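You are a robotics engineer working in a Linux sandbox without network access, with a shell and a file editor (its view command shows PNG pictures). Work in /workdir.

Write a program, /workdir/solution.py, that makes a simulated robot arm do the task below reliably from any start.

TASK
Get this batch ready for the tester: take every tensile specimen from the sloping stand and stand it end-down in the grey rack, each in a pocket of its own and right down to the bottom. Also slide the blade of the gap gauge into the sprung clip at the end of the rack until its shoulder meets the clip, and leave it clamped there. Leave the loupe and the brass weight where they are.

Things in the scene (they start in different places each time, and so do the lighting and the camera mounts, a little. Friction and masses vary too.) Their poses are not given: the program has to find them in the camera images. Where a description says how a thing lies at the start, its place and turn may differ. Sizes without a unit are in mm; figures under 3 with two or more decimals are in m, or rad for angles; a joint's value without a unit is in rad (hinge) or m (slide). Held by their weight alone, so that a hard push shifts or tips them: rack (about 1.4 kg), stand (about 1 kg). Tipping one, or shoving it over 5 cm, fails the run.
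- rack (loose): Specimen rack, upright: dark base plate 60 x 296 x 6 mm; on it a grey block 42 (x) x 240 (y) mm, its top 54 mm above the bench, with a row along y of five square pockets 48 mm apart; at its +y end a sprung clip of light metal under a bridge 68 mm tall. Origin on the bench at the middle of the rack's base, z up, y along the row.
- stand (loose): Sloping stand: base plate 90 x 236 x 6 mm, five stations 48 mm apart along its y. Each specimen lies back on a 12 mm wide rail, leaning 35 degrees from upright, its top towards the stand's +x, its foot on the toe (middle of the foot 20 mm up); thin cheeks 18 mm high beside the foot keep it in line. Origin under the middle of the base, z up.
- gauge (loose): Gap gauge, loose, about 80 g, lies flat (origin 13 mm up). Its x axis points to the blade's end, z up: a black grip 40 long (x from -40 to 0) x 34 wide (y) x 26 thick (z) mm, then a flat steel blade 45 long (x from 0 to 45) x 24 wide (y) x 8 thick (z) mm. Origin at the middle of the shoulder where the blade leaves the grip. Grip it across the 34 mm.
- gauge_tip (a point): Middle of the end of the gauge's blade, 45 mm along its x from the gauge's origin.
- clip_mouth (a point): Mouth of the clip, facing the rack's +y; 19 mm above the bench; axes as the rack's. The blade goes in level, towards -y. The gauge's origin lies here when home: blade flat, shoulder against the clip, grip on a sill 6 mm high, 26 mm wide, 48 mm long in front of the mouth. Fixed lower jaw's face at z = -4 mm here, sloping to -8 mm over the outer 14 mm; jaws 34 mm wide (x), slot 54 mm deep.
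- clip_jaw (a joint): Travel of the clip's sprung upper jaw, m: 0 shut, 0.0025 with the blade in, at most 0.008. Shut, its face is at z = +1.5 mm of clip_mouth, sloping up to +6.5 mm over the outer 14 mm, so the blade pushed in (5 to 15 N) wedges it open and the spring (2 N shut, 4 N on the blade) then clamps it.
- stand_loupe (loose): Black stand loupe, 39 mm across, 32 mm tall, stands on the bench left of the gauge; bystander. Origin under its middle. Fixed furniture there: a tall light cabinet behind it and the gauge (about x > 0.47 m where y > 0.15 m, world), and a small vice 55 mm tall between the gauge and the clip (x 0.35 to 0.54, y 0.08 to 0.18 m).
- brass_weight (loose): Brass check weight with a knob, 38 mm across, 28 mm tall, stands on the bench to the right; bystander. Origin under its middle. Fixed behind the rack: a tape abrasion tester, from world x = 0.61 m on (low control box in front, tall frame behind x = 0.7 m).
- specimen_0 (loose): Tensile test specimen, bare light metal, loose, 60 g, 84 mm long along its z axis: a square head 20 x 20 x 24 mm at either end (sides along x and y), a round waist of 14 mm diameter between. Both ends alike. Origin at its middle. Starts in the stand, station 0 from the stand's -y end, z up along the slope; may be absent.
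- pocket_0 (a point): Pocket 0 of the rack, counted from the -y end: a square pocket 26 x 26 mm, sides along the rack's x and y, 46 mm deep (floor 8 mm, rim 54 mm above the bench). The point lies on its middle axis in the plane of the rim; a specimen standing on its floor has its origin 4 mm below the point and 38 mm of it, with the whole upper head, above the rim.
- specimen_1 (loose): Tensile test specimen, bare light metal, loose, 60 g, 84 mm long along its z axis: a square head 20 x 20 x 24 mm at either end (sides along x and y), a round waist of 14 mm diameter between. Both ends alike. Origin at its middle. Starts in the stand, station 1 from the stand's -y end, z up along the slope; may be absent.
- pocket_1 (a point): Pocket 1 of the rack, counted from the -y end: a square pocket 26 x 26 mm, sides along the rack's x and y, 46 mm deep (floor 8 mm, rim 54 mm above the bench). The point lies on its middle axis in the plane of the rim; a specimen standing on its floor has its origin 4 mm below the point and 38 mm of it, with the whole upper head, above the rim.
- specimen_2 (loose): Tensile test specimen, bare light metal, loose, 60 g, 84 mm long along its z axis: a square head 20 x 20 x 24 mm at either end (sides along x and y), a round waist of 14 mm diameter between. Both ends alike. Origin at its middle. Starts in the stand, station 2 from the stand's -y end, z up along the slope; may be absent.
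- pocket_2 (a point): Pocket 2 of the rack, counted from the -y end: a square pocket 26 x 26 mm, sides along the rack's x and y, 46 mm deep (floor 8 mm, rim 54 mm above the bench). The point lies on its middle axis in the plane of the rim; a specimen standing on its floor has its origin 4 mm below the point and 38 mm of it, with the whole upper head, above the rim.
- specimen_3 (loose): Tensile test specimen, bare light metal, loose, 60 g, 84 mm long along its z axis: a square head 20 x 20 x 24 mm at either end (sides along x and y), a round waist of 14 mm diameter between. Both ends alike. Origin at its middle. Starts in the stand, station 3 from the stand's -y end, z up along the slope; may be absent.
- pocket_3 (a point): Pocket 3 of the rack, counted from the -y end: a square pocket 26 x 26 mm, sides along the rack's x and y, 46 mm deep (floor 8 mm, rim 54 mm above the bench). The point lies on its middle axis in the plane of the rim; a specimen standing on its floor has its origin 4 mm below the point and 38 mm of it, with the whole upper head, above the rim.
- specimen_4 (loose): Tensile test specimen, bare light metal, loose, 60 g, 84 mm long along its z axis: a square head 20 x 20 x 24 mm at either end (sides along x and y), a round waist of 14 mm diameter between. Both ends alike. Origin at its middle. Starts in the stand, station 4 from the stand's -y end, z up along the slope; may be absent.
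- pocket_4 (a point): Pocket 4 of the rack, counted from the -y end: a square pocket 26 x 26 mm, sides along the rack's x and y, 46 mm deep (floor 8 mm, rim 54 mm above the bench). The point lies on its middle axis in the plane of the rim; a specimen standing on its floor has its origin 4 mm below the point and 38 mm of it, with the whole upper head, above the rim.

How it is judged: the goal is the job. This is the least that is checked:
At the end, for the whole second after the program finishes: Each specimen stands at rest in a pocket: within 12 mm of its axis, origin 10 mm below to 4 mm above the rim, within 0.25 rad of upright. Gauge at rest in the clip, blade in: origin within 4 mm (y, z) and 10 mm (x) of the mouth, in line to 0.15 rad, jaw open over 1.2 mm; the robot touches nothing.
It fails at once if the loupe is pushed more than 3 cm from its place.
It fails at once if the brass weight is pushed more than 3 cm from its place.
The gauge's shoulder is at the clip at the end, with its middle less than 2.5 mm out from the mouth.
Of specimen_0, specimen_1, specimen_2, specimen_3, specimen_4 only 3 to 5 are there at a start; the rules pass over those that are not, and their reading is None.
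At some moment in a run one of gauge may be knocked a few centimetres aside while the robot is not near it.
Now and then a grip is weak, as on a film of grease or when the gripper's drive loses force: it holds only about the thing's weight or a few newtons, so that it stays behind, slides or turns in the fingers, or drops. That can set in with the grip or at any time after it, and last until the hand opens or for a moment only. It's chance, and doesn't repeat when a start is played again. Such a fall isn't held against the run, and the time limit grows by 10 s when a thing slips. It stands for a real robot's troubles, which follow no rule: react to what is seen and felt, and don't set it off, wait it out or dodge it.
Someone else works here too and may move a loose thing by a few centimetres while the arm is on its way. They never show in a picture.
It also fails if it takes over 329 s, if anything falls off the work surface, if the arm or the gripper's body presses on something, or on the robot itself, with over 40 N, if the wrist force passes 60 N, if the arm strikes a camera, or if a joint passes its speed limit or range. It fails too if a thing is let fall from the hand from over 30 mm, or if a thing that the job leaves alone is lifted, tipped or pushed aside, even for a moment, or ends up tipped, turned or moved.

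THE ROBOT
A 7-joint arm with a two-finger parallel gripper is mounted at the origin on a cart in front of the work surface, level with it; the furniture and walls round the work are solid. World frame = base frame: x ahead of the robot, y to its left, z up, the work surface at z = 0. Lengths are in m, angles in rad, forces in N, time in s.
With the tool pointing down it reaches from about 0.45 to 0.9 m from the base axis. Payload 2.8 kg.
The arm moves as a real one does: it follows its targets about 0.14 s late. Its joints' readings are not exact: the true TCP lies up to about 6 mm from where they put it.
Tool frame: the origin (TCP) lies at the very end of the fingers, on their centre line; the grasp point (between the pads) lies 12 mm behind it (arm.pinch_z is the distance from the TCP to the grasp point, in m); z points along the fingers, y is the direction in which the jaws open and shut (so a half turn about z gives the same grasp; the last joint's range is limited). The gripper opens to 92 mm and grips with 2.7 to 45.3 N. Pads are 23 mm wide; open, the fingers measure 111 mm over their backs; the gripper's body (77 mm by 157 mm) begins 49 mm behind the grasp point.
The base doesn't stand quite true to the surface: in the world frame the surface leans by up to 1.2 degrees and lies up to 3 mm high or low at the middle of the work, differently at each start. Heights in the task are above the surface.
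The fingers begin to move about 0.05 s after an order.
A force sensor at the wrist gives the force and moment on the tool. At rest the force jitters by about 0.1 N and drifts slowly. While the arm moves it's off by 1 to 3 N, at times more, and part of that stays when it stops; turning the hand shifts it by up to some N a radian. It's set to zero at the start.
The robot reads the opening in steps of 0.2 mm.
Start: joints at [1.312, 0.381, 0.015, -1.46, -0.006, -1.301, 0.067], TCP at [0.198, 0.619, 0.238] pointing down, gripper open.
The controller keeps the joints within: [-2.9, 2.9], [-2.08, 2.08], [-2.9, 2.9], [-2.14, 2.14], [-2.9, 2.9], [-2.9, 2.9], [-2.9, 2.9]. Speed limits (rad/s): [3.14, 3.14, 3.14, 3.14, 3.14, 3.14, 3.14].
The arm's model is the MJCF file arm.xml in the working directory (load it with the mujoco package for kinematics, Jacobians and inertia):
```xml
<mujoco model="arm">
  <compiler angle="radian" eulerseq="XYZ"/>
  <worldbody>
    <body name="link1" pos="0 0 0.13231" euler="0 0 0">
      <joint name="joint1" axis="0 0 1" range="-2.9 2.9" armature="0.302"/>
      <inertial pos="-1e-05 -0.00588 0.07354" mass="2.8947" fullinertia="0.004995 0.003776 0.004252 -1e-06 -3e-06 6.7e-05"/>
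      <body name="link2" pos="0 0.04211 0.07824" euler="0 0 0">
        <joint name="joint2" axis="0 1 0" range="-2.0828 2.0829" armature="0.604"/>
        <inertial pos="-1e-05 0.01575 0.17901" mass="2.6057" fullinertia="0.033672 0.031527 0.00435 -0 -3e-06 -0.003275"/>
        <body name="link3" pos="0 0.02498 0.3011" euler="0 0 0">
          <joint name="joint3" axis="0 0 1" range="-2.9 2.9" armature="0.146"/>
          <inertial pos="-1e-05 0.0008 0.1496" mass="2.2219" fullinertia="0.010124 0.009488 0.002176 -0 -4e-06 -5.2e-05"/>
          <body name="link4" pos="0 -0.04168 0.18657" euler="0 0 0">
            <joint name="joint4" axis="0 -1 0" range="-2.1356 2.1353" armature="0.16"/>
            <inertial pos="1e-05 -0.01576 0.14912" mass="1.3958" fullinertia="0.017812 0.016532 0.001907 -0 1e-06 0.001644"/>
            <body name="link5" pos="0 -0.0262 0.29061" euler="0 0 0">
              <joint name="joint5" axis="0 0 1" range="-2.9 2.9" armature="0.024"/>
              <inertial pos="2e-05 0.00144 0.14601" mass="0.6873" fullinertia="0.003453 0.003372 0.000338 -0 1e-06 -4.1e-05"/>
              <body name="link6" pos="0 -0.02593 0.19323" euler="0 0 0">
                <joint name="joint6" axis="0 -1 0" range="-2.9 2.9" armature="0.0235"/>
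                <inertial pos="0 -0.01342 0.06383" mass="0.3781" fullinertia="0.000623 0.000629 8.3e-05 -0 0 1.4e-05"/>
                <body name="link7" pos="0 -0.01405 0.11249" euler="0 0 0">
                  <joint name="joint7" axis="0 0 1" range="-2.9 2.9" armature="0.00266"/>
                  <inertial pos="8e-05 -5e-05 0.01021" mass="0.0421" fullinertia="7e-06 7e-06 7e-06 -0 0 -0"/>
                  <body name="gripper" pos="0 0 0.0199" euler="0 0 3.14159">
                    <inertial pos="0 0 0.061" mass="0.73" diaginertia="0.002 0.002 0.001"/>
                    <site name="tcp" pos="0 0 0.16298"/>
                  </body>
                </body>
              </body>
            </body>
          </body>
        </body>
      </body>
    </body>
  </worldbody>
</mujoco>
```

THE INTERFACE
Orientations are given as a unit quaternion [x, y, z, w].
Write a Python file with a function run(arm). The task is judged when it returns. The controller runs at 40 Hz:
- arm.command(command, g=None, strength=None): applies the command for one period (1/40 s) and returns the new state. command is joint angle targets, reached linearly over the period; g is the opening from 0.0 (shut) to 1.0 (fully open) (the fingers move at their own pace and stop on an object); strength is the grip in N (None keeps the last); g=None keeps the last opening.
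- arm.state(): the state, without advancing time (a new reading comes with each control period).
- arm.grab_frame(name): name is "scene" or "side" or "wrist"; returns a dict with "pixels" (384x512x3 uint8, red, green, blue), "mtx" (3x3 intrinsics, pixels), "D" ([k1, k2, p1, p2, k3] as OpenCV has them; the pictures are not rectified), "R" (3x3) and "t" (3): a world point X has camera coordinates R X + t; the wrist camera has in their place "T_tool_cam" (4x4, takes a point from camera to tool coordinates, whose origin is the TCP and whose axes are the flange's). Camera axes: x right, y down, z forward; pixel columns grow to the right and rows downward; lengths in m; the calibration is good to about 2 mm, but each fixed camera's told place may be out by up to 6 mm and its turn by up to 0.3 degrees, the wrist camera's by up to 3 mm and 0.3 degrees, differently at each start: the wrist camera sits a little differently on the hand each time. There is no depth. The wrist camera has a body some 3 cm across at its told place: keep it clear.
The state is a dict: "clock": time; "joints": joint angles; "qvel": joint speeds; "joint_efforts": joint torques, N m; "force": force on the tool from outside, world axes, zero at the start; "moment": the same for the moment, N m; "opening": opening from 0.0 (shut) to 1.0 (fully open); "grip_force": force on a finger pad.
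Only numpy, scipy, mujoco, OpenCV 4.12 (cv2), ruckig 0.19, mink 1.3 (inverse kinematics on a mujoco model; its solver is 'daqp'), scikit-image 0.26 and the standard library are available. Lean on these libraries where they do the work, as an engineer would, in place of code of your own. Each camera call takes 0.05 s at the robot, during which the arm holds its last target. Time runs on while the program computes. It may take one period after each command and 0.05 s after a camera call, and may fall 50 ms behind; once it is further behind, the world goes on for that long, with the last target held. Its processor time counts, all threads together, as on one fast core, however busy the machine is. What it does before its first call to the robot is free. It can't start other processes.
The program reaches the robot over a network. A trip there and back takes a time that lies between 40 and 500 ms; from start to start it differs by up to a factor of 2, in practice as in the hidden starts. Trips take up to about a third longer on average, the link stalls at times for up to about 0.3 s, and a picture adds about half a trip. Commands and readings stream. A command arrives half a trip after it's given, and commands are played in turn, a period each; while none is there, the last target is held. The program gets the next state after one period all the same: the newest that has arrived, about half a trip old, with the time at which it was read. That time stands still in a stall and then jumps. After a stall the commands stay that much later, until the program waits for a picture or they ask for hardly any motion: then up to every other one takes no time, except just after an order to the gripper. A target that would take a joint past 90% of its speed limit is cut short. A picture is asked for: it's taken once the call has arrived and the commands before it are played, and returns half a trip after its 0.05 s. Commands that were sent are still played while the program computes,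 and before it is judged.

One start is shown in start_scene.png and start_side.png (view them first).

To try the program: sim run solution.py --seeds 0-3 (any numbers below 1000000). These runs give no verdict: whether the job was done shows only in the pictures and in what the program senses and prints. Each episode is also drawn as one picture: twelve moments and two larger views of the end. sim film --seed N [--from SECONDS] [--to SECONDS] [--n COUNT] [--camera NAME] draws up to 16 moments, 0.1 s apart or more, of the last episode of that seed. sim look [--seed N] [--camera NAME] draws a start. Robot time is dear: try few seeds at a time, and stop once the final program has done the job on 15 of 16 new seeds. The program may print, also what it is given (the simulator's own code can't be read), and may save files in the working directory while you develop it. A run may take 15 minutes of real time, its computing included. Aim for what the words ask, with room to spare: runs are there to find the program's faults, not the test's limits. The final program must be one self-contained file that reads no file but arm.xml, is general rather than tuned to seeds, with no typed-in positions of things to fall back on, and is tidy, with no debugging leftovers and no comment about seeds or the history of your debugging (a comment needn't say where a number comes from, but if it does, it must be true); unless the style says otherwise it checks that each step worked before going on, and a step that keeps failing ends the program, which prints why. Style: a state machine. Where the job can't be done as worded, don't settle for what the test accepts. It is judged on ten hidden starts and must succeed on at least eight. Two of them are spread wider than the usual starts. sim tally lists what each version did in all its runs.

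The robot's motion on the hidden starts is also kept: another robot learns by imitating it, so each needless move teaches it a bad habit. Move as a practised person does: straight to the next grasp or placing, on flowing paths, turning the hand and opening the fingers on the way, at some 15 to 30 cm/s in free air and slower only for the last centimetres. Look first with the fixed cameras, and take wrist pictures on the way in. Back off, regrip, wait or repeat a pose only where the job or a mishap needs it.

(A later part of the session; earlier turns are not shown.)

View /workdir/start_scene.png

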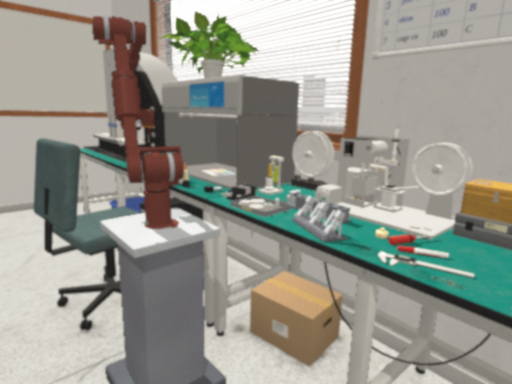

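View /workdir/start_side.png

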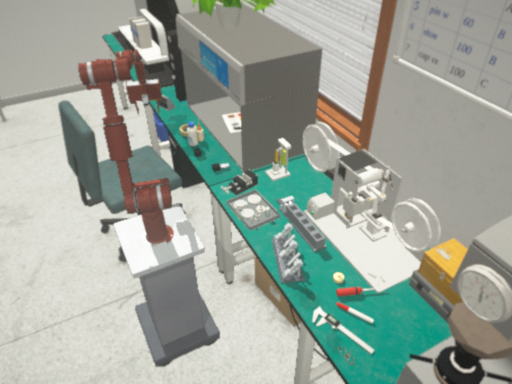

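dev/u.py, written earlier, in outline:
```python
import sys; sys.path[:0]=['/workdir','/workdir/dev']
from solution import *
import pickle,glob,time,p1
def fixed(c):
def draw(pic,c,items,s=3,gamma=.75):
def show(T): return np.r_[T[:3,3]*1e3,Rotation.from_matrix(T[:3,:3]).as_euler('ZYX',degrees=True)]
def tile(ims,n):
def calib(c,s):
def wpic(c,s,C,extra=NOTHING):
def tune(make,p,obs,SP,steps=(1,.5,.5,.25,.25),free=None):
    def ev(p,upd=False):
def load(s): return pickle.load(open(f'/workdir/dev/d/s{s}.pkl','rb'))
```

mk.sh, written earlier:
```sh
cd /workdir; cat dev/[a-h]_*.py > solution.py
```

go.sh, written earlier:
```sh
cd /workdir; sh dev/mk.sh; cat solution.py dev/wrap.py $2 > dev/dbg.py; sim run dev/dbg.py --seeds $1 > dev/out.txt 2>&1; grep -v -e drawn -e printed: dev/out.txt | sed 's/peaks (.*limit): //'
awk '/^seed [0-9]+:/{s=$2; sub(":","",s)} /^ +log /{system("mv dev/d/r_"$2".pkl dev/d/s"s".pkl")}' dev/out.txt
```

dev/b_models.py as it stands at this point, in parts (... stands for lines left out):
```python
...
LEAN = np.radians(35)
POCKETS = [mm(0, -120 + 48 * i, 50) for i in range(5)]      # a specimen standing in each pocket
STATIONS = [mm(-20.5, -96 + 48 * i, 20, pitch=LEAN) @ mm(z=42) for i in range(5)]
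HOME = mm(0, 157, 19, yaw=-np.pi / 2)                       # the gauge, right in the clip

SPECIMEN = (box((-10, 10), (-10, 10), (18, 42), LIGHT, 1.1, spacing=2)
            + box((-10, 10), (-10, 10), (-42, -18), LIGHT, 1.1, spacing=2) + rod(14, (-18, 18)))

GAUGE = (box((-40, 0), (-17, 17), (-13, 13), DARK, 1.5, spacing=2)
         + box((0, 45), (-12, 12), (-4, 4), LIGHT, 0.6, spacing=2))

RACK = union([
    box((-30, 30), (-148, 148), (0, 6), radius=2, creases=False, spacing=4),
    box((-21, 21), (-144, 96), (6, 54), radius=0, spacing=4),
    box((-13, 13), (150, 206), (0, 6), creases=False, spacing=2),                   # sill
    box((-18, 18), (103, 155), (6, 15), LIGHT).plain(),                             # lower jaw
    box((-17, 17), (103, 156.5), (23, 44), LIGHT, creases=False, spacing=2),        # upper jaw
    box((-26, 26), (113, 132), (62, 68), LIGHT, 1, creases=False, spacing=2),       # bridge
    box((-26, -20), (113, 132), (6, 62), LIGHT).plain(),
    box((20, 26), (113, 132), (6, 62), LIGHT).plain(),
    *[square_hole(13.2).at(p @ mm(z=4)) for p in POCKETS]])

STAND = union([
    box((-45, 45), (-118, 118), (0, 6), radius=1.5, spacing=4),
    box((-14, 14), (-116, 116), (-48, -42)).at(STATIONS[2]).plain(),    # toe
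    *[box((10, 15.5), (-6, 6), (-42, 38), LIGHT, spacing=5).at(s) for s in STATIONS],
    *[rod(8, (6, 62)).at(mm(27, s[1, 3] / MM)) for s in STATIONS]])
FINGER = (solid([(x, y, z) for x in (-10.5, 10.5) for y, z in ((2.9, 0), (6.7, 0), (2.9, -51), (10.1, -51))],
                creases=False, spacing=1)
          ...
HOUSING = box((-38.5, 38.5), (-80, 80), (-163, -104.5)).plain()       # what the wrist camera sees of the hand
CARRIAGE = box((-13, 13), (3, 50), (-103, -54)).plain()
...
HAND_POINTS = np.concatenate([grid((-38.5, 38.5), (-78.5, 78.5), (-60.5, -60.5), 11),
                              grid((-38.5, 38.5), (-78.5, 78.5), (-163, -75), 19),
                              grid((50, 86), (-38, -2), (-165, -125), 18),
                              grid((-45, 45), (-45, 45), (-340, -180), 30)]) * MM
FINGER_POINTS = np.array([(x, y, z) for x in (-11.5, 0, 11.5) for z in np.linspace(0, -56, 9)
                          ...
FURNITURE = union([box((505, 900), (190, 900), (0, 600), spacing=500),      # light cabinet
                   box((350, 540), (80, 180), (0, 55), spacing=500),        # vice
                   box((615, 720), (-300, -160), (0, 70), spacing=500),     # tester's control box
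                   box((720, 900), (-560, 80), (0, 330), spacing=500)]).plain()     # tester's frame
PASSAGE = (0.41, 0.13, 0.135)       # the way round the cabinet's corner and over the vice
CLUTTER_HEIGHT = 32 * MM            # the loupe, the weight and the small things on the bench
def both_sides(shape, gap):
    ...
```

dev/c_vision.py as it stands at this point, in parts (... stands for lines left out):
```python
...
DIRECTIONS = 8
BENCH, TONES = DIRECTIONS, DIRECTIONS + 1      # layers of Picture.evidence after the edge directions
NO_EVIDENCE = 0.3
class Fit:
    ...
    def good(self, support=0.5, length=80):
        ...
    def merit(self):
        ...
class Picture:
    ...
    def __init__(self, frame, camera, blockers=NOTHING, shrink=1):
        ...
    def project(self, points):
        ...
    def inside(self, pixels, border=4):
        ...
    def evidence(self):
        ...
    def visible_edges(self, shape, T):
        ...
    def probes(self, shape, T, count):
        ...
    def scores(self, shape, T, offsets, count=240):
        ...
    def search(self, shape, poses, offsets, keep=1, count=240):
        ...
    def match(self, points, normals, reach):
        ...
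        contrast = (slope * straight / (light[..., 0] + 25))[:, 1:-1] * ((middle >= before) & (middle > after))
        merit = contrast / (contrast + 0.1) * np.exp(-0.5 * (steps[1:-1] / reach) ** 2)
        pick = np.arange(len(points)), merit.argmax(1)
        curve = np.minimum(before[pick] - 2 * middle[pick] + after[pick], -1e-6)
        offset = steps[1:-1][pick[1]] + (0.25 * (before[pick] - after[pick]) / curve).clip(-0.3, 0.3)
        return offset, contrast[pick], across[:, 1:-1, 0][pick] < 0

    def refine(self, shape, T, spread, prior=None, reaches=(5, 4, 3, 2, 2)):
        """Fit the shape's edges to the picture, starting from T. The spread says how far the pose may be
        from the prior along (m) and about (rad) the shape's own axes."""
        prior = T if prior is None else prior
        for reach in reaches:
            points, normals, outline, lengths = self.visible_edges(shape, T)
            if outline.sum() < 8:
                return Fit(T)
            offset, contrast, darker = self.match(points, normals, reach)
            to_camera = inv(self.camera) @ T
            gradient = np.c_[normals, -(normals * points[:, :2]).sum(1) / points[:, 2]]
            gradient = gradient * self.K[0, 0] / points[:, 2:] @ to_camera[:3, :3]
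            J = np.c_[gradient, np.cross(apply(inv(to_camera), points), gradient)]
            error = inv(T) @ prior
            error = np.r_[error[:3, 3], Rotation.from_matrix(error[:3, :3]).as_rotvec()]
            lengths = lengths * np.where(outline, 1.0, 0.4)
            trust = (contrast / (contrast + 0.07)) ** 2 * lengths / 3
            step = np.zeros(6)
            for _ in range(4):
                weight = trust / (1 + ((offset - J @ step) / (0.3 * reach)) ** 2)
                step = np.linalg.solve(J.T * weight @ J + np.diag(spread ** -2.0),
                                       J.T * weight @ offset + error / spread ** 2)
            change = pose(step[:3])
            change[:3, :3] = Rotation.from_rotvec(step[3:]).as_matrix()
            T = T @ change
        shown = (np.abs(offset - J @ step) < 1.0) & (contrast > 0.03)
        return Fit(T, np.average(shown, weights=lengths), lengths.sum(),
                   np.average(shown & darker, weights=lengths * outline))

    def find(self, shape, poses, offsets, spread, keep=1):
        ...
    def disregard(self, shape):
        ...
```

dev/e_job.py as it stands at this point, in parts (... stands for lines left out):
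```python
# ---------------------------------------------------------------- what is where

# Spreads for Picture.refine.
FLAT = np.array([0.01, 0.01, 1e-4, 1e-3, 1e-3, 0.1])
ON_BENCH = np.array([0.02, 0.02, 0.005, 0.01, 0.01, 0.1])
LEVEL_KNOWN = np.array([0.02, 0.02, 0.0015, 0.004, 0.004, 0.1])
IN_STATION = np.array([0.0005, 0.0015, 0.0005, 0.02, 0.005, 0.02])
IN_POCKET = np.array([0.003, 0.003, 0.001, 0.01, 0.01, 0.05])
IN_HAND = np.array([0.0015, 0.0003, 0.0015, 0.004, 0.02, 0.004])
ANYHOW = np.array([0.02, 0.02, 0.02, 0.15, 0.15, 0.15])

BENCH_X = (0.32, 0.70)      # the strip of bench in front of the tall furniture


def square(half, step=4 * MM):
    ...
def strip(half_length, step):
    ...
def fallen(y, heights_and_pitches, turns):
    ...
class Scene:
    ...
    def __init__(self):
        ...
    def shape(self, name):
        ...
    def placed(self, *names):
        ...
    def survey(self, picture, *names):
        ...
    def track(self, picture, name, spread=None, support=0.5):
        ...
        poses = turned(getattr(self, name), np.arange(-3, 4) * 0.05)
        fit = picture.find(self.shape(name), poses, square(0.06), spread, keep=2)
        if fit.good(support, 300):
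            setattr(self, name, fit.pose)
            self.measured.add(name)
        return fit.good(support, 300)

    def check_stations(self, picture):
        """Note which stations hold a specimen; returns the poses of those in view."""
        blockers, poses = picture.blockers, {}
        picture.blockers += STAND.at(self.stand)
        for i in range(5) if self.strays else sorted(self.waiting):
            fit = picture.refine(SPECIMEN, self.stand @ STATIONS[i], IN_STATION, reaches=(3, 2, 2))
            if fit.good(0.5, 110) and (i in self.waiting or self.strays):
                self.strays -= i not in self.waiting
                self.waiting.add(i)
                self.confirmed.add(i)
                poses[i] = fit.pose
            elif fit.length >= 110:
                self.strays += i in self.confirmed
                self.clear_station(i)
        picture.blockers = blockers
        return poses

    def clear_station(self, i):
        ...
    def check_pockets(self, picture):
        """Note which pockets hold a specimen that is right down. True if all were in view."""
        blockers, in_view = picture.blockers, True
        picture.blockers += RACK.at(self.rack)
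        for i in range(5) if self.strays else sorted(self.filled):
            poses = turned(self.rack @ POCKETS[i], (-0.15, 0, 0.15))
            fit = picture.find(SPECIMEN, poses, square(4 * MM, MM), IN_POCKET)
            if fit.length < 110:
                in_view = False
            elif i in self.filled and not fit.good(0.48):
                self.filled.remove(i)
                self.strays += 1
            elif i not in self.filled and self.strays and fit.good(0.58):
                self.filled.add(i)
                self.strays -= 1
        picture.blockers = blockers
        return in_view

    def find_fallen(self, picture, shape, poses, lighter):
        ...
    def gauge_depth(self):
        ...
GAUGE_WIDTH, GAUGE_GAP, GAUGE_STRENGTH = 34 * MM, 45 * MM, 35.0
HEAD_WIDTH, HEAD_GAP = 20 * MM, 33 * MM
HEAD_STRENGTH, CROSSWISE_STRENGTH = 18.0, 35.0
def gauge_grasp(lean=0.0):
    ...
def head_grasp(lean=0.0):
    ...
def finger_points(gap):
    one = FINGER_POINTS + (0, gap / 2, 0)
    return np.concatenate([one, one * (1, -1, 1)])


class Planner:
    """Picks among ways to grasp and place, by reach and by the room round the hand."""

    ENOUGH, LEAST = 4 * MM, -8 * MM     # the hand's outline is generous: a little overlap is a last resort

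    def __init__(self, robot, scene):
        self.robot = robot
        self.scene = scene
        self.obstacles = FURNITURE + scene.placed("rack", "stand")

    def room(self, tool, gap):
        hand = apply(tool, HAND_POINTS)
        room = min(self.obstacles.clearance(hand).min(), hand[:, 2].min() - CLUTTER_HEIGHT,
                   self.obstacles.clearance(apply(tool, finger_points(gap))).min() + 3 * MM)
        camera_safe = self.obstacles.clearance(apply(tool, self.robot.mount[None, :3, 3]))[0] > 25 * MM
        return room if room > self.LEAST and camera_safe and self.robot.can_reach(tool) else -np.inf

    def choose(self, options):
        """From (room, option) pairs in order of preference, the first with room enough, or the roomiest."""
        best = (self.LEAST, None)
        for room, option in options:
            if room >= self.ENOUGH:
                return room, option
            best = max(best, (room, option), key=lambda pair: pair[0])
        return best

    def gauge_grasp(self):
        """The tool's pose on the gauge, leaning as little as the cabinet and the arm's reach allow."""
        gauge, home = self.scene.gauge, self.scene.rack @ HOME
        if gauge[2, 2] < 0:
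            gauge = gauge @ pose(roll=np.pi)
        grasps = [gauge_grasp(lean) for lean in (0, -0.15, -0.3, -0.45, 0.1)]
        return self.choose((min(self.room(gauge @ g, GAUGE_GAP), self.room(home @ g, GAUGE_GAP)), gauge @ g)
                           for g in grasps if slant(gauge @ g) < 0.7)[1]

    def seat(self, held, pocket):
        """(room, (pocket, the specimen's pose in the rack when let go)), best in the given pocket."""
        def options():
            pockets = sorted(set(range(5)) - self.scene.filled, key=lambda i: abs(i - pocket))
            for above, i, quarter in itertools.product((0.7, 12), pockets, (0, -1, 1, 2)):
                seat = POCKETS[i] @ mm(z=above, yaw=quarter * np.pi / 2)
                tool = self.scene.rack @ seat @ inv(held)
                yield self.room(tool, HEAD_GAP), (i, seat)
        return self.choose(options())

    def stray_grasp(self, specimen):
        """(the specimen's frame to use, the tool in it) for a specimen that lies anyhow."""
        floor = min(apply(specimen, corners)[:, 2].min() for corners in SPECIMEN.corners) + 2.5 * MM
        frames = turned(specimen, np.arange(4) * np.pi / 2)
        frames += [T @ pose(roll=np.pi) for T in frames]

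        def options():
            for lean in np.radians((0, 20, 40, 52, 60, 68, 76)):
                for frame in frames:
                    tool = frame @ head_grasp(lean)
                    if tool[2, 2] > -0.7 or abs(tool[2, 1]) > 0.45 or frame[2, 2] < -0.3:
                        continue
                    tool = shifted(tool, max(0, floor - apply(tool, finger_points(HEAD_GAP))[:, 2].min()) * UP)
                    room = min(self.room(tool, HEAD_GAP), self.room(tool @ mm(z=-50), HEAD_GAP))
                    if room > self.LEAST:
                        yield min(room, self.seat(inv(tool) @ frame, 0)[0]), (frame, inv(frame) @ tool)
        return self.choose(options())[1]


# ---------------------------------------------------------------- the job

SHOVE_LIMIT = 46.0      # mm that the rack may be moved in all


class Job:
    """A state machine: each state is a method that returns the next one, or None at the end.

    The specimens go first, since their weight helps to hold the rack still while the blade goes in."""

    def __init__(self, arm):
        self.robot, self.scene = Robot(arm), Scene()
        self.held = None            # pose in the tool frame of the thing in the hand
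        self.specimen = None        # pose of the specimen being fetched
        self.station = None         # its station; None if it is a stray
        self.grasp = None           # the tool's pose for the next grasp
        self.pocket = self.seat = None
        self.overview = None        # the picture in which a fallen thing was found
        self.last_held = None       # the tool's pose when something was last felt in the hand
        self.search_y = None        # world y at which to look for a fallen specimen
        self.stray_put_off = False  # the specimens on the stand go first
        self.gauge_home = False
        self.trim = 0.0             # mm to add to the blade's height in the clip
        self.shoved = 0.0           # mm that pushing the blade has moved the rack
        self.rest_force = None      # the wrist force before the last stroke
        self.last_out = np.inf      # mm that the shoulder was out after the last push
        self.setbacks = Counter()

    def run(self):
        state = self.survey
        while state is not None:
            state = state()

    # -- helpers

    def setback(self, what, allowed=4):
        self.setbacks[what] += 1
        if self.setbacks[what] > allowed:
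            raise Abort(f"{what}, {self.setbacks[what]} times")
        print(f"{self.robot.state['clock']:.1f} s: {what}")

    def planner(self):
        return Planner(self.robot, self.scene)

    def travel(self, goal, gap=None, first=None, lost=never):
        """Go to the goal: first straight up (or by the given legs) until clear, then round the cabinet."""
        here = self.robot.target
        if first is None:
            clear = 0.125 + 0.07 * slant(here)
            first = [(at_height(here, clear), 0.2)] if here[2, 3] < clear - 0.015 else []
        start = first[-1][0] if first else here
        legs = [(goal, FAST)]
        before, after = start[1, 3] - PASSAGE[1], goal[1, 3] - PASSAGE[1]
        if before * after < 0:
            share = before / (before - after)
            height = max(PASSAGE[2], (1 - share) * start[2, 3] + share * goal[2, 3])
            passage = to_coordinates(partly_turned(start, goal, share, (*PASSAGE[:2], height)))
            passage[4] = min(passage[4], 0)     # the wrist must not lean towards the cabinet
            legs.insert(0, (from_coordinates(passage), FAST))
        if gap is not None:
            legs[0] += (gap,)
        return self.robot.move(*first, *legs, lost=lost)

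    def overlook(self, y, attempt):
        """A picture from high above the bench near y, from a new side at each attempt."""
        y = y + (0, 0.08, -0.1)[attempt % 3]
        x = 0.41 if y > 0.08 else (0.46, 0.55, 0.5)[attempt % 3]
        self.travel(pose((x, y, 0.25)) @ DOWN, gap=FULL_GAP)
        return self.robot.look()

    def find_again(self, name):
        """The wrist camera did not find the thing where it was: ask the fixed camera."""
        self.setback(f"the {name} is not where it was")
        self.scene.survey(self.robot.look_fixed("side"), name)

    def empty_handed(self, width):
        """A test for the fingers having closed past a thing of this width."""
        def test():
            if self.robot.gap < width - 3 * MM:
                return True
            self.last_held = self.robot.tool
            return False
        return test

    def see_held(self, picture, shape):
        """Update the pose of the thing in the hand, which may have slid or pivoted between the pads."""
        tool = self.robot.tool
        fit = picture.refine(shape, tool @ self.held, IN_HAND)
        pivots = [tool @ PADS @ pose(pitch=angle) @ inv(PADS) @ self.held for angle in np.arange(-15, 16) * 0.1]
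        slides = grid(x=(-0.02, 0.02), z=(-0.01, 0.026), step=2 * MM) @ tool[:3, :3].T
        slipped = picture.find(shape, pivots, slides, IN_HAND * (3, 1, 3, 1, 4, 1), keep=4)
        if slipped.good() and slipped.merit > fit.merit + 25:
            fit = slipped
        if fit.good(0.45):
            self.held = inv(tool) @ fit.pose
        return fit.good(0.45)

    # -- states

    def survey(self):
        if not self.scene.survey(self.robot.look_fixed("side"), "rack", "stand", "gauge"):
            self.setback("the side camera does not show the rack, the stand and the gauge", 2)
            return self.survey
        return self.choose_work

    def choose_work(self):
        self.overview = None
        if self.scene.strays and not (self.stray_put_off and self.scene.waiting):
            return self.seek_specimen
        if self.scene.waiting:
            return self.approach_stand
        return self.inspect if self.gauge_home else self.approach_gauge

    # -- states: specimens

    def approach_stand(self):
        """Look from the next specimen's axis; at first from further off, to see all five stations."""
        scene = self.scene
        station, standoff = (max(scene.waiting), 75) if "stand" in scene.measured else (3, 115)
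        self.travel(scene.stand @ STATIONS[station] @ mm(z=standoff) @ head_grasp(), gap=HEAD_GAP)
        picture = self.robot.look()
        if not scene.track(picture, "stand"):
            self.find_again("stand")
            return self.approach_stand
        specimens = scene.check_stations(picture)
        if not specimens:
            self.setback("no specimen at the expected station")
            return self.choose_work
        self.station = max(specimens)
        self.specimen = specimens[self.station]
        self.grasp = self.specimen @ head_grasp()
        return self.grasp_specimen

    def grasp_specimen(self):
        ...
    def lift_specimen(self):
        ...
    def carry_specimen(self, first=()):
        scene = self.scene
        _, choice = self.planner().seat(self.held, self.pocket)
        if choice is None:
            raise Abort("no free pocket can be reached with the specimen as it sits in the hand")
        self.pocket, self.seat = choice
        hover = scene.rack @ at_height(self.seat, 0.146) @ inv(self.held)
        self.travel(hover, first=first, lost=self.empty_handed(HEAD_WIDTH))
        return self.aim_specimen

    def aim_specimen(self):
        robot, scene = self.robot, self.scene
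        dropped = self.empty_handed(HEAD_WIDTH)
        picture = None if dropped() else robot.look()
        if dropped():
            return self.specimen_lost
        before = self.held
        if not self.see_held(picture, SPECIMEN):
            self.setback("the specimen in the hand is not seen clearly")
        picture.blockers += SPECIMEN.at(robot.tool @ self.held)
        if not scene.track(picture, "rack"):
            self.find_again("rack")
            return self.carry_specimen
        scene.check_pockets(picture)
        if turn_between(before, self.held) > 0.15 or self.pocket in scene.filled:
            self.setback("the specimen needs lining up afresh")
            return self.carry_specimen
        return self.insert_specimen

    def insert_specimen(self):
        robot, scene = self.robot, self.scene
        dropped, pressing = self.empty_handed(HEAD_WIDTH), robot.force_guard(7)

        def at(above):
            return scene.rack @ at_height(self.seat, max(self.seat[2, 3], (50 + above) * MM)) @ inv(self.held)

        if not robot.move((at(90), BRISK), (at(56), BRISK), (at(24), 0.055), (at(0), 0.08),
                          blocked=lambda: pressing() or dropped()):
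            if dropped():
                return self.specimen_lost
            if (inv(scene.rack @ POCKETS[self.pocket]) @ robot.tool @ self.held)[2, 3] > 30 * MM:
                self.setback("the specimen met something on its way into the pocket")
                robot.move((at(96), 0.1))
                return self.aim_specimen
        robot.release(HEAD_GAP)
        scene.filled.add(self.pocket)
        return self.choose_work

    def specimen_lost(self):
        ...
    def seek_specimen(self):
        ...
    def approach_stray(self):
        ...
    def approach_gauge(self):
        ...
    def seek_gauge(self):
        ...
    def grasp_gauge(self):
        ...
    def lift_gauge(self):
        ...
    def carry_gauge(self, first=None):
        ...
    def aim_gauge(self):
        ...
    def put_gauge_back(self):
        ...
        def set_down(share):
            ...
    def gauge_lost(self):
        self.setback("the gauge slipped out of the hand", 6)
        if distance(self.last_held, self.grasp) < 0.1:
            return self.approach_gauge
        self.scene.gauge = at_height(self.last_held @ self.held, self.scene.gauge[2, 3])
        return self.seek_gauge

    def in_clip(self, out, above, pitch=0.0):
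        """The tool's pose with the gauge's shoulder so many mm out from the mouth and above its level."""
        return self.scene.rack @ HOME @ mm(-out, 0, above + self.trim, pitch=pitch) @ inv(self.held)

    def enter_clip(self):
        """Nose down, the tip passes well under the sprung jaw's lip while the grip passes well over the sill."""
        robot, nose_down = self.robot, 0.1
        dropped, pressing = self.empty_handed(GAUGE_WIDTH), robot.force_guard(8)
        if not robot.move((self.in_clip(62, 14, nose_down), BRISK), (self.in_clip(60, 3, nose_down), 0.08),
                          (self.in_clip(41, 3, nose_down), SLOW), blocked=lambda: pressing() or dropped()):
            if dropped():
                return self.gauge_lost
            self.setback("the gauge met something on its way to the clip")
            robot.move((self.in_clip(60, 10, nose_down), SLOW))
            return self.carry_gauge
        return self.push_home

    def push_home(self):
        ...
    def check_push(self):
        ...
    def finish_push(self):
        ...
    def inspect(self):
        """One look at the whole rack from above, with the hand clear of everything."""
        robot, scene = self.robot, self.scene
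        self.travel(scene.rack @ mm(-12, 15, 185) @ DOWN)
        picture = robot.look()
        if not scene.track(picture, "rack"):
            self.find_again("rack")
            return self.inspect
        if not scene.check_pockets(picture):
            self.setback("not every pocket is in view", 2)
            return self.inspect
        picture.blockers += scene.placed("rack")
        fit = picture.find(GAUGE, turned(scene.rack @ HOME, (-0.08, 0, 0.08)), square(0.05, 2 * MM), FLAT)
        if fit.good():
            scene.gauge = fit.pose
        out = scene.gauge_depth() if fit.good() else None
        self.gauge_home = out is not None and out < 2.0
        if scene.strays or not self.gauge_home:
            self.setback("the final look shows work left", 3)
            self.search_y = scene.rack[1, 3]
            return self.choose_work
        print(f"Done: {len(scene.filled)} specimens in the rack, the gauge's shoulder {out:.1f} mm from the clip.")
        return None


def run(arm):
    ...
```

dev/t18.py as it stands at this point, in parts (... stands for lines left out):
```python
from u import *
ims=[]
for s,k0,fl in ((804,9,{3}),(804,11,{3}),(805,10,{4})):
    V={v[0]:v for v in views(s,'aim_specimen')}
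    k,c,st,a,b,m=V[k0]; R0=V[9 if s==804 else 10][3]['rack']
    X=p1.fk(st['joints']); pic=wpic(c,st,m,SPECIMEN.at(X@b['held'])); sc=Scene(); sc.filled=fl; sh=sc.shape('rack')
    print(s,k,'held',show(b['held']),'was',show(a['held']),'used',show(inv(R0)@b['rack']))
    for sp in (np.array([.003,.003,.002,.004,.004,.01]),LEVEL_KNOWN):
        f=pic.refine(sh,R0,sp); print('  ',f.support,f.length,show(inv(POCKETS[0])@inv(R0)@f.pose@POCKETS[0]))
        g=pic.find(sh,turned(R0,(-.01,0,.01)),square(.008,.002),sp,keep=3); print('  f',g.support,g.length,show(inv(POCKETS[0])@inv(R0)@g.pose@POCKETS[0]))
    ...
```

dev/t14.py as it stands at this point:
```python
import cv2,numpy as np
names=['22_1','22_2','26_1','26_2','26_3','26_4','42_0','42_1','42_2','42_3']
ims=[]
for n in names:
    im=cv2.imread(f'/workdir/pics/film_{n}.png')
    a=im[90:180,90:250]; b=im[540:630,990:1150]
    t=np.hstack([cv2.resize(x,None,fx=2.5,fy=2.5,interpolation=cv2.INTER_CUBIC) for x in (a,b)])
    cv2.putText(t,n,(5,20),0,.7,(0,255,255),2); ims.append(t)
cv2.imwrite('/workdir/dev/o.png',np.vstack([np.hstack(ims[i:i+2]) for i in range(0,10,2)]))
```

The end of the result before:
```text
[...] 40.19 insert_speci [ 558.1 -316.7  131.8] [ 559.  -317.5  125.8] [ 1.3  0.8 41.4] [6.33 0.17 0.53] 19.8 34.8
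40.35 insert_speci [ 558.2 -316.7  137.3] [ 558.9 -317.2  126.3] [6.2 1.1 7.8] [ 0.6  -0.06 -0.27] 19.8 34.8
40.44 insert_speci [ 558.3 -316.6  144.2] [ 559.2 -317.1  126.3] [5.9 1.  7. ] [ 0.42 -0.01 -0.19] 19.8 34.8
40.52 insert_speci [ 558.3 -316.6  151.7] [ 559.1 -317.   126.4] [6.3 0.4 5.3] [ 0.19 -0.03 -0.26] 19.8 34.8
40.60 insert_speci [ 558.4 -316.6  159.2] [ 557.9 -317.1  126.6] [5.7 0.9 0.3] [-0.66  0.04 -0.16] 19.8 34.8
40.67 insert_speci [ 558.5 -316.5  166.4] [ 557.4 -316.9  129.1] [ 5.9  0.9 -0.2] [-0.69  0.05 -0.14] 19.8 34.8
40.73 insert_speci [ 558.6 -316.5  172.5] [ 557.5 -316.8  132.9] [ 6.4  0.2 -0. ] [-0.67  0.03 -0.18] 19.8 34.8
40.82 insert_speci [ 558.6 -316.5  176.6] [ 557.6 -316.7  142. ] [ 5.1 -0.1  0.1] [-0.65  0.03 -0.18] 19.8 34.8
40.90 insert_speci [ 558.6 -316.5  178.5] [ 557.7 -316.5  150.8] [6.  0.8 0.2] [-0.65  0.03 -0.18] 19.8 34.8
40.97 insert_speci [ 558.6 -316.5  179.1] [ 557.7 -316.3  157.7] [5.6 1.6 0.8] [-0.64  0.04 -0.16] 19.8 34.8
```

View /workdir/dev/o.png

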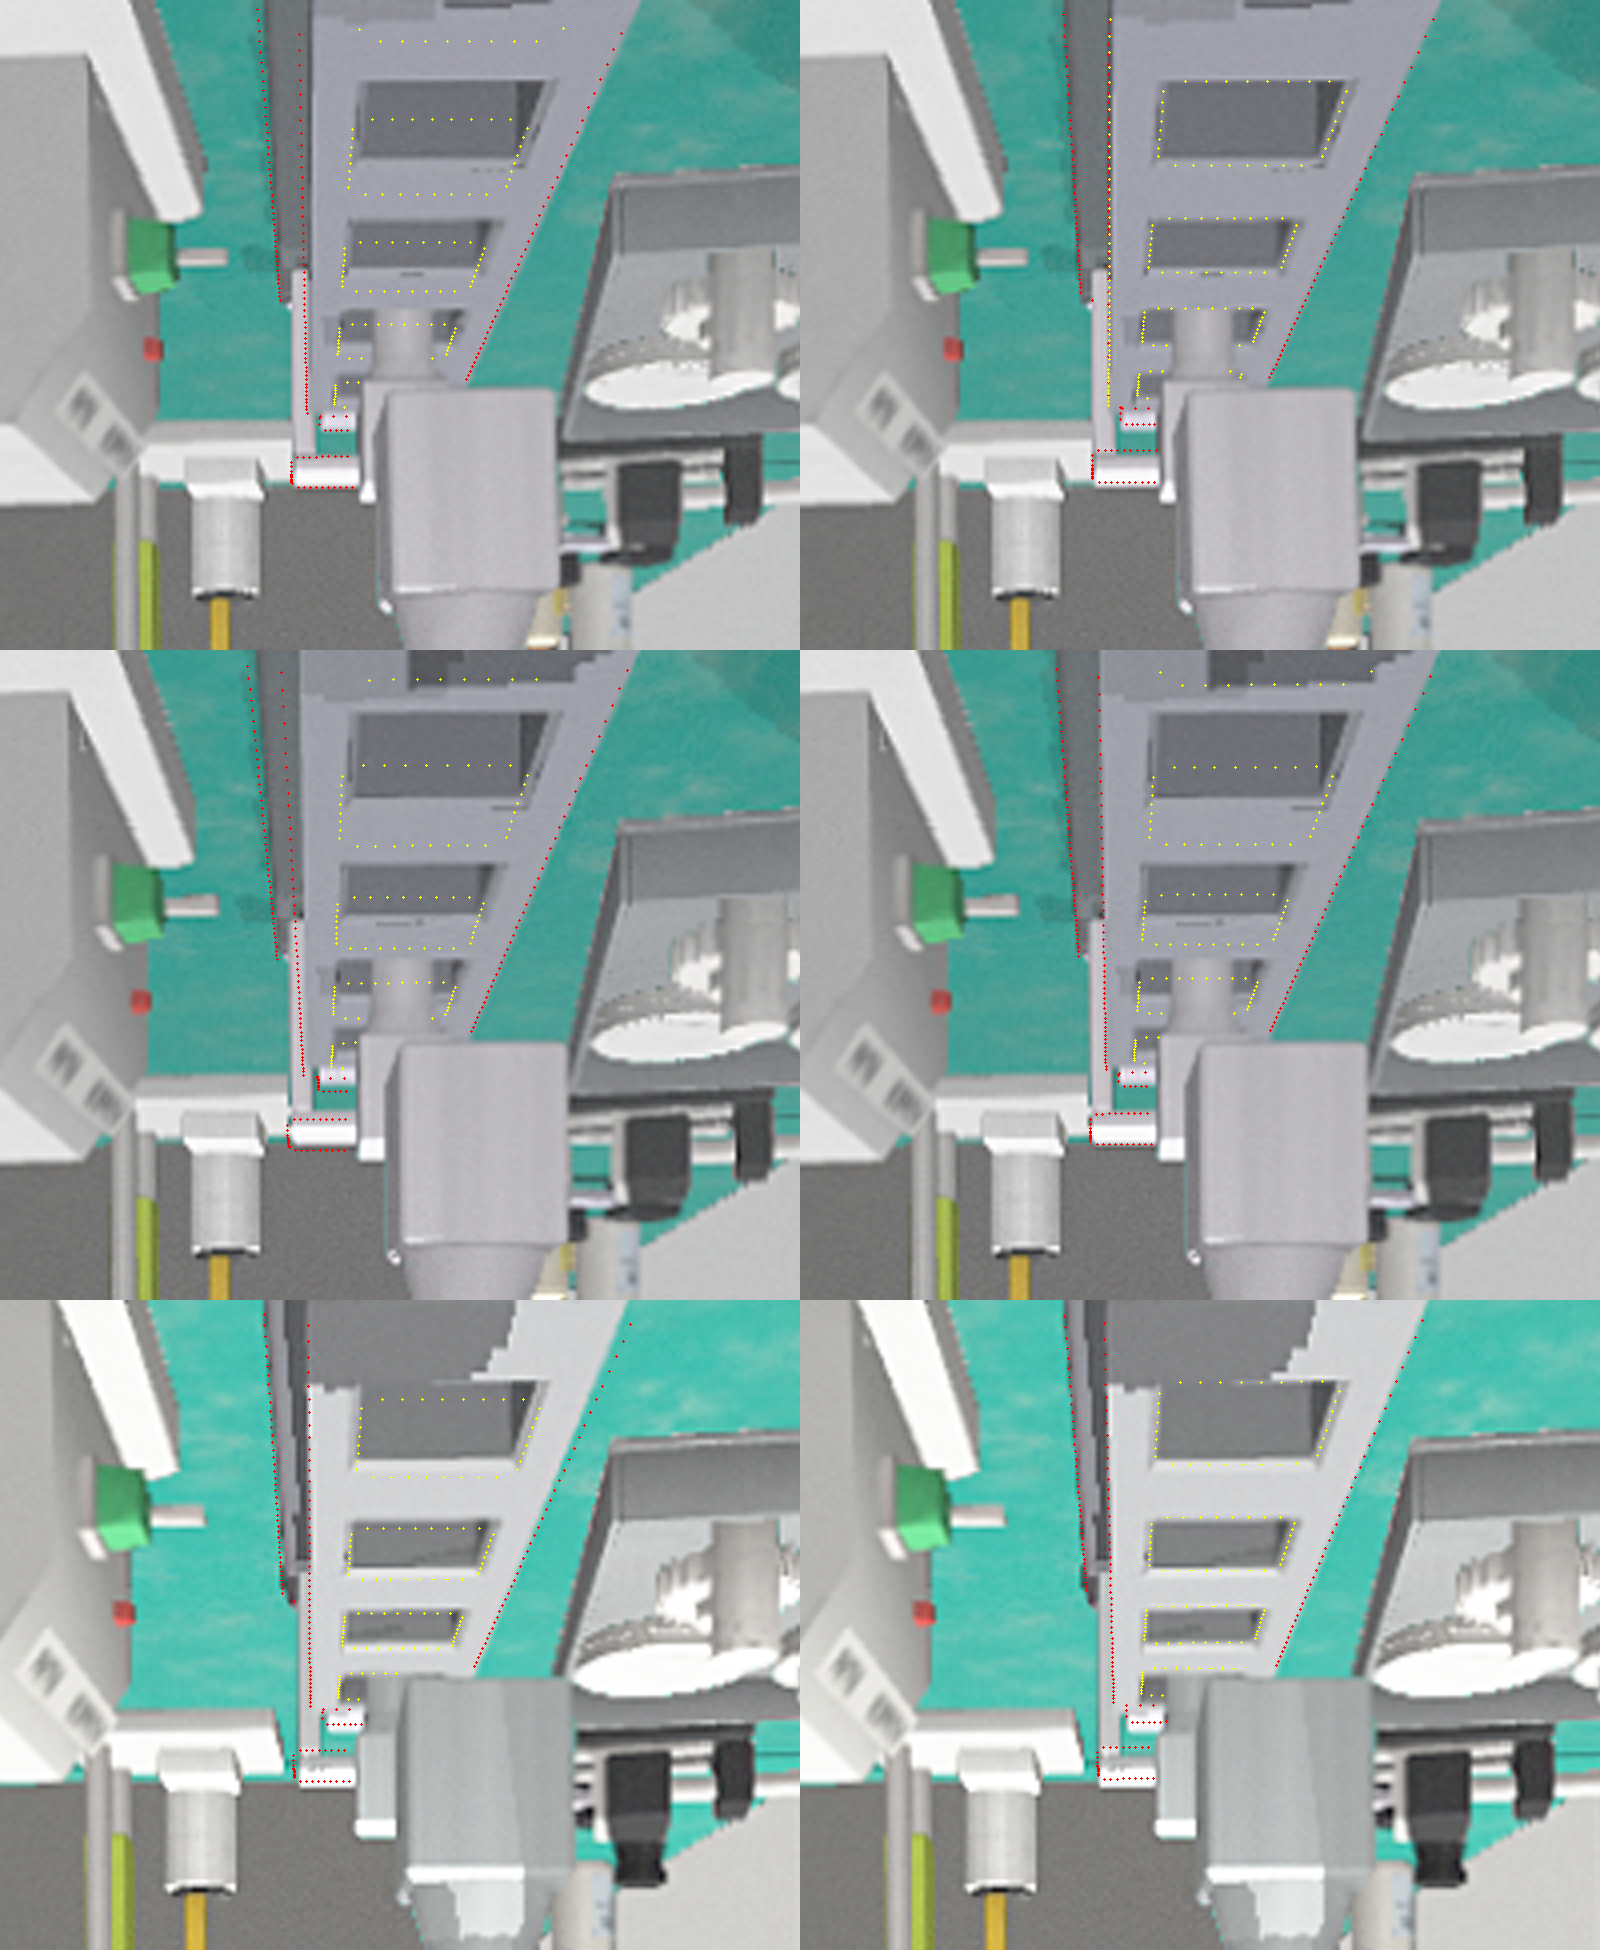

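```bash
cd /workdir && python - <<'E'
def edit(p,*pairs):
    s=open(p).read()
    for a,b in pairs:
        assert s.count(a)==1,(s.count(a),a)
        s=s.replace(a,b)
    open(p,'w').write(s)
edit('dev/b_models.py',
("""GAUGE = (box""","""HEAD_TOP = box((-9.6, 9.6), (-9.6, 9.6), (41.9, 42), LIGHT, 0, creases=False, spacing=1.5)

GAUGE = (box"""),
("""RACK = union([
""","""RIMS = union(square_hole(13.2).at(p @ mm(z=4)) for p in POCKETS)

RACK = union([
"""),
("""    *[square_hole(13.2).at(p @ mm(z=4)) for p in POCKETS]])""","""    RIMS])"""))
edit('dev/c_vision.py',
("""    def refine(self, shape""","""    def shown(self, shape, T):
        \"\"\"The length, in pixels, of the shape's edges that the picture shows at T.\"\"\"
        points, normals, _, lengths = self.visible_edges(shape, T)
        if not len(points):
            return 0.0
        offset, contrast, _ = self.match(points, normals, 3)
        return ((contrast > 0.03) / (1 + offset ** 2)) @ lengths

    def refine(self, shape"""))
edit('dev/e_job.py',
("""    def check_stations(self, picture):""","""    def track_rack_end_on(self, picture):
        \"\"\"Seen from one end, the rack's long edges fit anywhere along the row: the pockets' rims decide.\"\"\"
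        shape = self.shape("rack")
        fits = [picture.refine(shape, self.rack @ mm(y=y), LEVEL_KNOWN * (0.2, 0.1, 2, 1, 1, 0.2))
                for y in range(-15, 16, 3)]
        fit = max(fits, key=lambda fit: picture.shown(RIMS + shape.plain(), fit.pose))
        if fit.good(0.5, 200):
            self.rack = fit.pose
        return fit.good(0.5, 200)

    def check_stations(self, picture):"""),
("""        \"\"\"Note which pockets hold a specimen that is right down. True if all were in view.\"\"\"
        blockers, in_view = picture.blockers, True
        picture.blockers += RACK.at(self.rack)
        for i in range(5) if self.strays else sorted(self.filled):
            poses = turned(self.rack @ POCKETS[i], (-0.15, 0, 0.15))
            fit = picture.find(SPECIMEN, poses, square(4 * MM, MM), IN_POCKET)
            if fit.length < 110:
                in_view = False
            elif i in self.filled and not fit.good(0.48):
                self.filled.remove(i)
                self.strays += 1
            elif i not in self.filled and self.strays and fit.good(0.58):
                self.filled.add(i)
                self.strays -= 1
        picture.blockers = blockers
        return in_view
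""","""        \"\"\"Note which pockets hold a specimen that is right down, by the light top of its head.
        True if all were in view.\"\"\"
        in_view = True
        for i in range(5) if self.strays else sorted(self.filled):
            middle = self.rack @ POCKETS[i]
            fits = [picture.refine(HEAD_TOP, shifted(middle, offset), IN_POCKET, middle, reaches=(3, 2, 2))
                    for offset in [(0, 0, 0), *square(2 * MM)]]
            fit = max(fits, key=lambda fit: fit.lighter)
            if fit.length < 75:
                in_view = False
            elif i in self.filled and fit.lighter < 0.52:
                self.filled.remove(i)
                self.strays += 1
            elif i not in self.filled and self.strays and fit.lighter > 0.64:
                self.filled.add(i)
                self.strays -= 1
        return in_view
"""),
("IN_POCKET = np.array([0.003, 0.003, 0.001, 0.01, 0.01, 0.05])","IN_POCKET = np.array([0.002, 0.002, 0.001, 0.01, 0.01, 0.05])"),
("""        self.pocket, self.seat = choice
        hover = scene.rack @ at_height(self.seat, 0.146) @ inv(self.held)
        self.travel(hover, first=first, lost=self.empty_handed(HEAD_WIDTH))
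        return self.aim_specimen
""","""        self.pocket, self.seat = choice
        lower = [(self.over_pocket(self.hover), 0.1)] if self.crosswise else []
        self.travel(self.over_pocket(96), first=first, then=lower, lost=self.empty_handed(HEAD_WIDTH))
        return self.aim_specimen
"""),
("""        scene = self.scene
        _, choice = self.planner().seat""","""        _, choice = self.planner().seat"""),
("""        if not scene.track(picture, "rack"):
            self.find_again("rack")
            return self.carry_specimen
        scene.check_pockets(picture)
""","""        end_on = self.crosswise and abs(scene.rack[:3, 1] @ robot.tool[:3, 2]) > 0.5
        if not (scene.track_rack_end_on(picture) if end_on else scene.track(picture, "rack")):
            self.find_again("rack")
            return self.carry_specimen
        if not self.crosswise:
            scene.check_pockets(picture)
"""),
("""        dropped, pressing = self.empty_handed(HEAD_WIDTH), robot.force_guard(7)

        def at(above):
            return scene.rack @ at_height(self.seat, max(self.seat[2, 3], (50 + above) * MM)) @ inv(self.held)

        if not robot.move((at(90), BRISK), (at(56), BRISK), (at(24), 0.055), (at(0), 0.08),
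                          blocked=lambda: pressing() or dropped()):
            if dropped():
""","""        dropped, pressing, at = self.empty_handed(HEAD_WIDTH), robot.force_guard(7), self.over_pocket

        def blocked():
            return pressing() or dropped()

        if self.crosswise:      # this grip does not yield: make sure that the foot is in before going on
            entered = robot.move((at(58), SLOW), (at(38), 0.04), blocked=blocked) and not robot.wait(0.4, blocked)
            down = entered and robot.move((at(0), 0.06), blocked=blocked)
        else:
            down = robot.move((at(90), BRISK), (at(56), BRISK), (at(24), 0.055), (at(0), 0.08), blocked=blocked)
        if not down:
            if dropped():
"""),
("robot.move((at(96), 0.1))","robot.move((at(self.hover), 0.1))"),
("""    def travel(self, goal, gap=None, first=None, lost=never):
        \"\"\"Go to the goal: first straight up (or by the given legs) until clear, then round the cabinet.\"\"\"""",
"""    def travel(self, goal, gap=None, first=None, then=(), lost=never):
        \"\"\"Go to the goal: first straight up (or by the given legs) until clear, then round the cabinet.\"\"\""""),
("return self.robot.move(*first, *legs, lost=lost)","return self.robot.move(*first, *legs, *then, lost=lost)"),
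("""    # -- states

    def survey""","""    def over_pocket(self, above):
        \"\"\"The tool's pose with the held specimen so many mm above its pocket's floor.\"\"\"
        seat = at_height(self.seat, max(self.seat[2, 3], POCKETS[0][2, 3] + above * MM))
        return self.scene.rack @ seat @ inv(self.held)

    @property
    def crosswise(self):
        \"\"\"Whether the specimen lies across the fingers, as when picked up off the bench.\"\"\"
        return slant(self.held) > 0.6

    @property
    def hover(self):
        \"\"\"How high (mm) above the floor the specimen waits while the camera finds the pocket.\"\"\"
        return 66 if self.crosswise else 96

    def in_clip(self, out, above, pitch=0.0):
        \"\"\"The tool's pose with the gauge's shoulder so many mm out from the mouth and above its level.\"\"\"
        return self.scene.rack @ HOME @ mm(-out, 0, above + self.trim, pitch=pitch) @ inv(self.held)

    # -- states

    def survey"""),
("""    def in_clip(self, out, above, pitch=0.0):
        \"\"\"The tool's pose with the gauge's shoulder so many mm out from the mouth and above its level.\"\"\"
        return self.scene.rack @ HOME @ mm(-out, 0, above + self.trim, pitch=pitch) @ inv(self.held)

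    def enter_clip""","""    def enter_clip"""),
)
E
sh dev/mk.sh; cat > dev/t18.py <<'E'
from u import *
for s,k0,fl in ((804,9,{3}),(804,10,{3}),(804,11,{3}),(804,13,{3}),(805,10,{4})):
    V={v[0]:v for v in views(s,'aim_specimen')}
    k,c,st,a,b,m=V[k0]; R0=V[9 if s==804 else 10][3]['rack']
    X=p1.fk(st['joints']); pic=wpic(c,st,m,SPECIMEN.at(X@b['held'])); sc=Scene(); sc.filled=fl; sc.rack=R0
    t=time.time(); ok=sc.track_rack_end_on(pic); print(s,k,ok,show(inv(POCKETS[0])@inv(R0)@sc.rack@POCKETS[0]),time.time()-t)
E
python dev/t18.py
```

```text
804 9 True [ -0.52 -12.32   0.34  -0.01   0.08   0.18] 0.12309122085571289
804 10 True [-2.13 -8.49 -3.04 -0.34 -0.07  0.37] 0.11817765235900879
804 11 True [-2.1  -8.5  -3.19 -0.37 -0.05  0.39] 0.12627530097961426
804 13 True [-2.22 -7.7  -3.48 -0.39 -0.07  0.44] 0.1340498924255371
805 10 True [ 0.83 -3.99 -1.18  0.48 -0.11  0.24] 0.13977432250976562
```

```bash
cd /workdir && python - <<'E'
exec(open('dev/t18.py').read().split('for s,k0')[0].replace('from u','import sys; sys.path.insert(0,"dev")\nfrom u'))
for s,k0,fl in ((804,9,{3}),(804,11,{3}),(805,10,{4})):
    V={v[0]:v for v in views(s,'aim_specimen')}
    k,c,st,a,b,m=V[k0]; R0=V[9 if s==804 else 10][3]['rack']
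    X=p1.fk(st['joints']); pic=wpic(c,st,m,SPECIMEN.at(X@b['held'])); sc=Scene(); sc.filled=fl; sh=sc.shape('rack')
    print(s,k)
    for y in range(-16,17,4):
        f=pic.refine(sh,R0@mm(y=y),LEVEL_KNOWN*(.25,.25,2,1,1,.2)); print(y,show(inv(POCKETS[0])@inv(R0)@f.pose@POCKETS[0]),'%.0f %.0f %.0f'%(f.merit,pic.shown(RIMS+sh.plain(),f.pose),pic.shown(sh,f.pose)))
E
```

```text
804 9
-16 [-1.69 -8.52 -1.63 -0.33 -0.03  0.36] 212 181 513
-12 [-1.39 -9.12 -1.3  -0.22  0.07  0.33] 213 185 509
-8 [-1.59 -8.42 -1.63 -0.27  0.04  0.37] 220 183 511
-4 [-1.65 -8.1  -1.77 -0.29  0.02  0.38] 222 183 516
0 [-1.79 -7.49 -2.02 -0.33  0.01  0.41] 230 181 521
4 [-1.27 12.34 -0.84 -0.18  0.03  0.05] 183 138 450
8 [-1.42 13.12 -1.14 -0.23  0.01  0.09] 197 132 446
12 [-1.62 15.21 -1.53 -0.29 -0.02  0.08] 216 140 474
16 [-1.75 16.37 -1.81 -0.33 -0.03  0.07] 230 145 478
804 11
-16 [-2.08 -8.68 -3.11 -0.36 -0.05  0.38] 254 200 495
-12 [-2.12 -8.41 -3.23 -0.37 -0.05  0.4 ] 257 200 498
-8 [-2.14 -8.2  -3.32 -0.38 -0.07  0.41] 257 200 499
-4 [-2.07  6.01 -2.85 -0.38 -0.08 -0.11] 200 57 360
0 [-2.1   6.36 -2.96 -0.39 -0.08 -0.1 ] 204 58 361
4 [-1.93 13.01 -2.79 -0.34 -0.07  0.25] 220 159 447
8 [-1.96 13.26 -2.89 -0.35 -0.07  0.27] 218 157 447
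12 [-1.98 13.62 -2.99 -0.36 -0.08  0.27] 220 155 450
16 [-2.01 14.23 -3.1  -0.37 -0.09  0.27] 218 148 440
805 10
-16 [  0.84 -21.82  -2.03   0.46  -0.16   0.19] 189 93 351
-12 [ 0.77 -3.11 -1.41  0.46 -0.12  0.25] 216 198 458
-8 [ 0.77 -2.15 -1.61  0.47 -0.13  0.27] 214 197 461
-4 [ 0.73 -1.73 -1.75  0.46 -0.14  0.29] 213 197 464
0 [ 0.69 -1.36 -1.86  0.45 -0.14  0.29] 214 196 462
4 [ 0.67 -1.08 -1.97  0.44 -0.14  0.29] 216 197 464
8 [ 0.63  0.45 -2.02  0.43 -0.15  0.27] 214 188 451
12 [ 0.58 21.91 -1.24  0.46 -0.12  0.14] 210 163 422
16 [ 0.54 22.36 -1.38  0.45 -0.12  0.15] 210 163 423
```

```bash
cd /workdir && cat > dev/ed.py <<'E'
def edit(p,*pairs):
    p='/workdir/dev/'+p; s=open(p).read()
    for a,b in pairs:
        assert s.count(a)==1,(s.count(a),a)
        s=s.replace(a,b)
    open(p,'w').write(s)
E
python - <<'E'
import sys; sys.path.insert(0,'dev')
from ed import edit
edit('b_models.py',("""RIMS = union(square_hole(13.2).at(p @ mm(z=4)) for p in POCKETS)

""",""),("    RIMS])","    *[square_hole(13.2).at(p @ mm(z=4)) for p in POCKETS]])"))
edit('e_job.py',("""LEVEL_KNOWN * (0.2, 0.1, 2, 1, 1, 0.2))
                for y in range(-15, 16, 3)]""","""LEVEL_KNOWN * (0.25, 0.25, 2, 1, 1, 0.2))
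                for y in range(-16, 17, 4)]"""),("picture.shown(RIMS + shape.plain(), fit.pose)","picture.shown(shape, fit.pose)"),
("the rack's long edges fit anywhere along the row: the pockets' rims decide.","the rack's long edges fit anywhere along the row, so try several places."))
E
cat >> dev/p_drop.py <<'E'
DROPS={1:30,3:46}
_cg=Job.carry_gauge; _m=[0]
def carry_gauge(self,first=None):
    _m[0]+=1
    if _m[0]==1:
        r=self.robot; k=[0]; t0=r.tick; n=GDROP
        def tick():
            k[0]+=1
            if k[0]==n: r.grip_order=(0.5,None); print('  forced gauge drop at',_show(r.tool))
            if k[0]==n+6: r.grip_order=(0.0,None); r.tick=t0
            t0()
        r.tick=tick
    return _cg(self,first)
Job.carry_gauge=carry_gauge
GDROP=34
E
sh dev/go.sh 4,6,7 dev/p_drop.py
```

```text
seed 4: ran (118.19 s, 15.88 s of it while the program computed)
  {'wrist_N': 56.71, 'joint_speed': 0.69}
      forced drop at [444.4, -319.2, 107.6, -11.1, 35.5, 179.4]
    9.2 s: the specimen slipped out of the hand
    21.3 s: the specimen met something on its way into the pocket
    23.8 s: the specimen met something on its way into the pocket
    26.2 s: the specimen met something on its way into the pocket
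      forced drop at [480.2, -342.5, 167.2, -9.0, 27.6, -179.9]
    37.7 s: the specimen slipped out of the hand
      forced gauge drop at [399.8, 396.5, 40.6, -20.0, 0.3, 179.6]
    78.0 s: the gauge slipped out of the hand
    80.0 s: the fallen gauge is not seen
    82.1 s: the gauge lies where or so that it cannot be grasped
    85.1 s: the gauge lies where or so that it cannot be grasped
    87.8 s: the fallen gauge is not seen
    96.4 s: no firm grip on the gauge
    99.0 s: no firm grip on the gauge
    101.7 s: no firm grip on the gauge
    104.3 s: no firm grip on the gauge
    110.2 s: the gauge slipped out of the hand
    113.0 s: the gauge is not where it was
    Stopped: the gauge lies where or so that it cannot be grasped, 3 times.
    log 1799221420.258
seed 6: ran (58.27 s, 6.94 s of it while the program computed)
  {'wrist_N': 16.18, 'joint_speed': 0.67}; upsets: ['gauge knocked at 8.1 s']
      forced drop at [448.2, -289.5, 109.5, -4.1, 35.8, 179.9]
    9.0 s: the specimen slipped out of the hand
    21.7 s: the specimen met something on its way into the pocket
    24.2 s: the specimen met something on its way into the pocket
    27.0 s: the specimen met something on its way into the pocket
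      forced drop at [480.0, -318.3, 162.3, -3.4, 29.2, -179.9]
    38.8 s: the specimen slipped out of the hand
    51.4 s: the specimen needs lining up afresh
    54.4 s: the specimen met something on its way into the pocket
    Stopped: the specimen met something on its way into the pocket, 5 times.
    log 1799221353.224
seed 7: ran (121.38 s, 16.55 s of it while the program computed)
  {'wrist_N': 34.53, 'joint_speed': 0.7}; upsets: ['gauge knocked at 13.0 s']
      forced drop at [449.0, -294.3, 101.6, 1.5, 34.5, -179.0]
    8.7 s: the specimen slipped out of the hand
      forced drop at [494.7, -400.3, 159.9, 0.5, 22.7, 179.9]
    24.4 s: the specimen slipped out of the hand
    44.5 s: no specimen at the expected station
    52.6 s: no firm grip on the specimen
    56.5 s: the fallen specimen is not seen
    67.0 s: no firm grip on the specimen
    78.3 s: no firm grip on the specimen
      forced gauge drop at [365.1, 298.9, 82.9, 23.1, 0.1, -179.9]
    104.3 s: the gauge slipped out of the hand
      push: shoved 1.6 gauge [0.5, -1.0, -0.3, -0.3, -0.1, -0.4] F [ 0.   1.1 -1.2]
    Done: 3 specimens in the rack, the gauge's shoulder -2.0 mm from the clip.
    log 1799221424.123
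3 run
```

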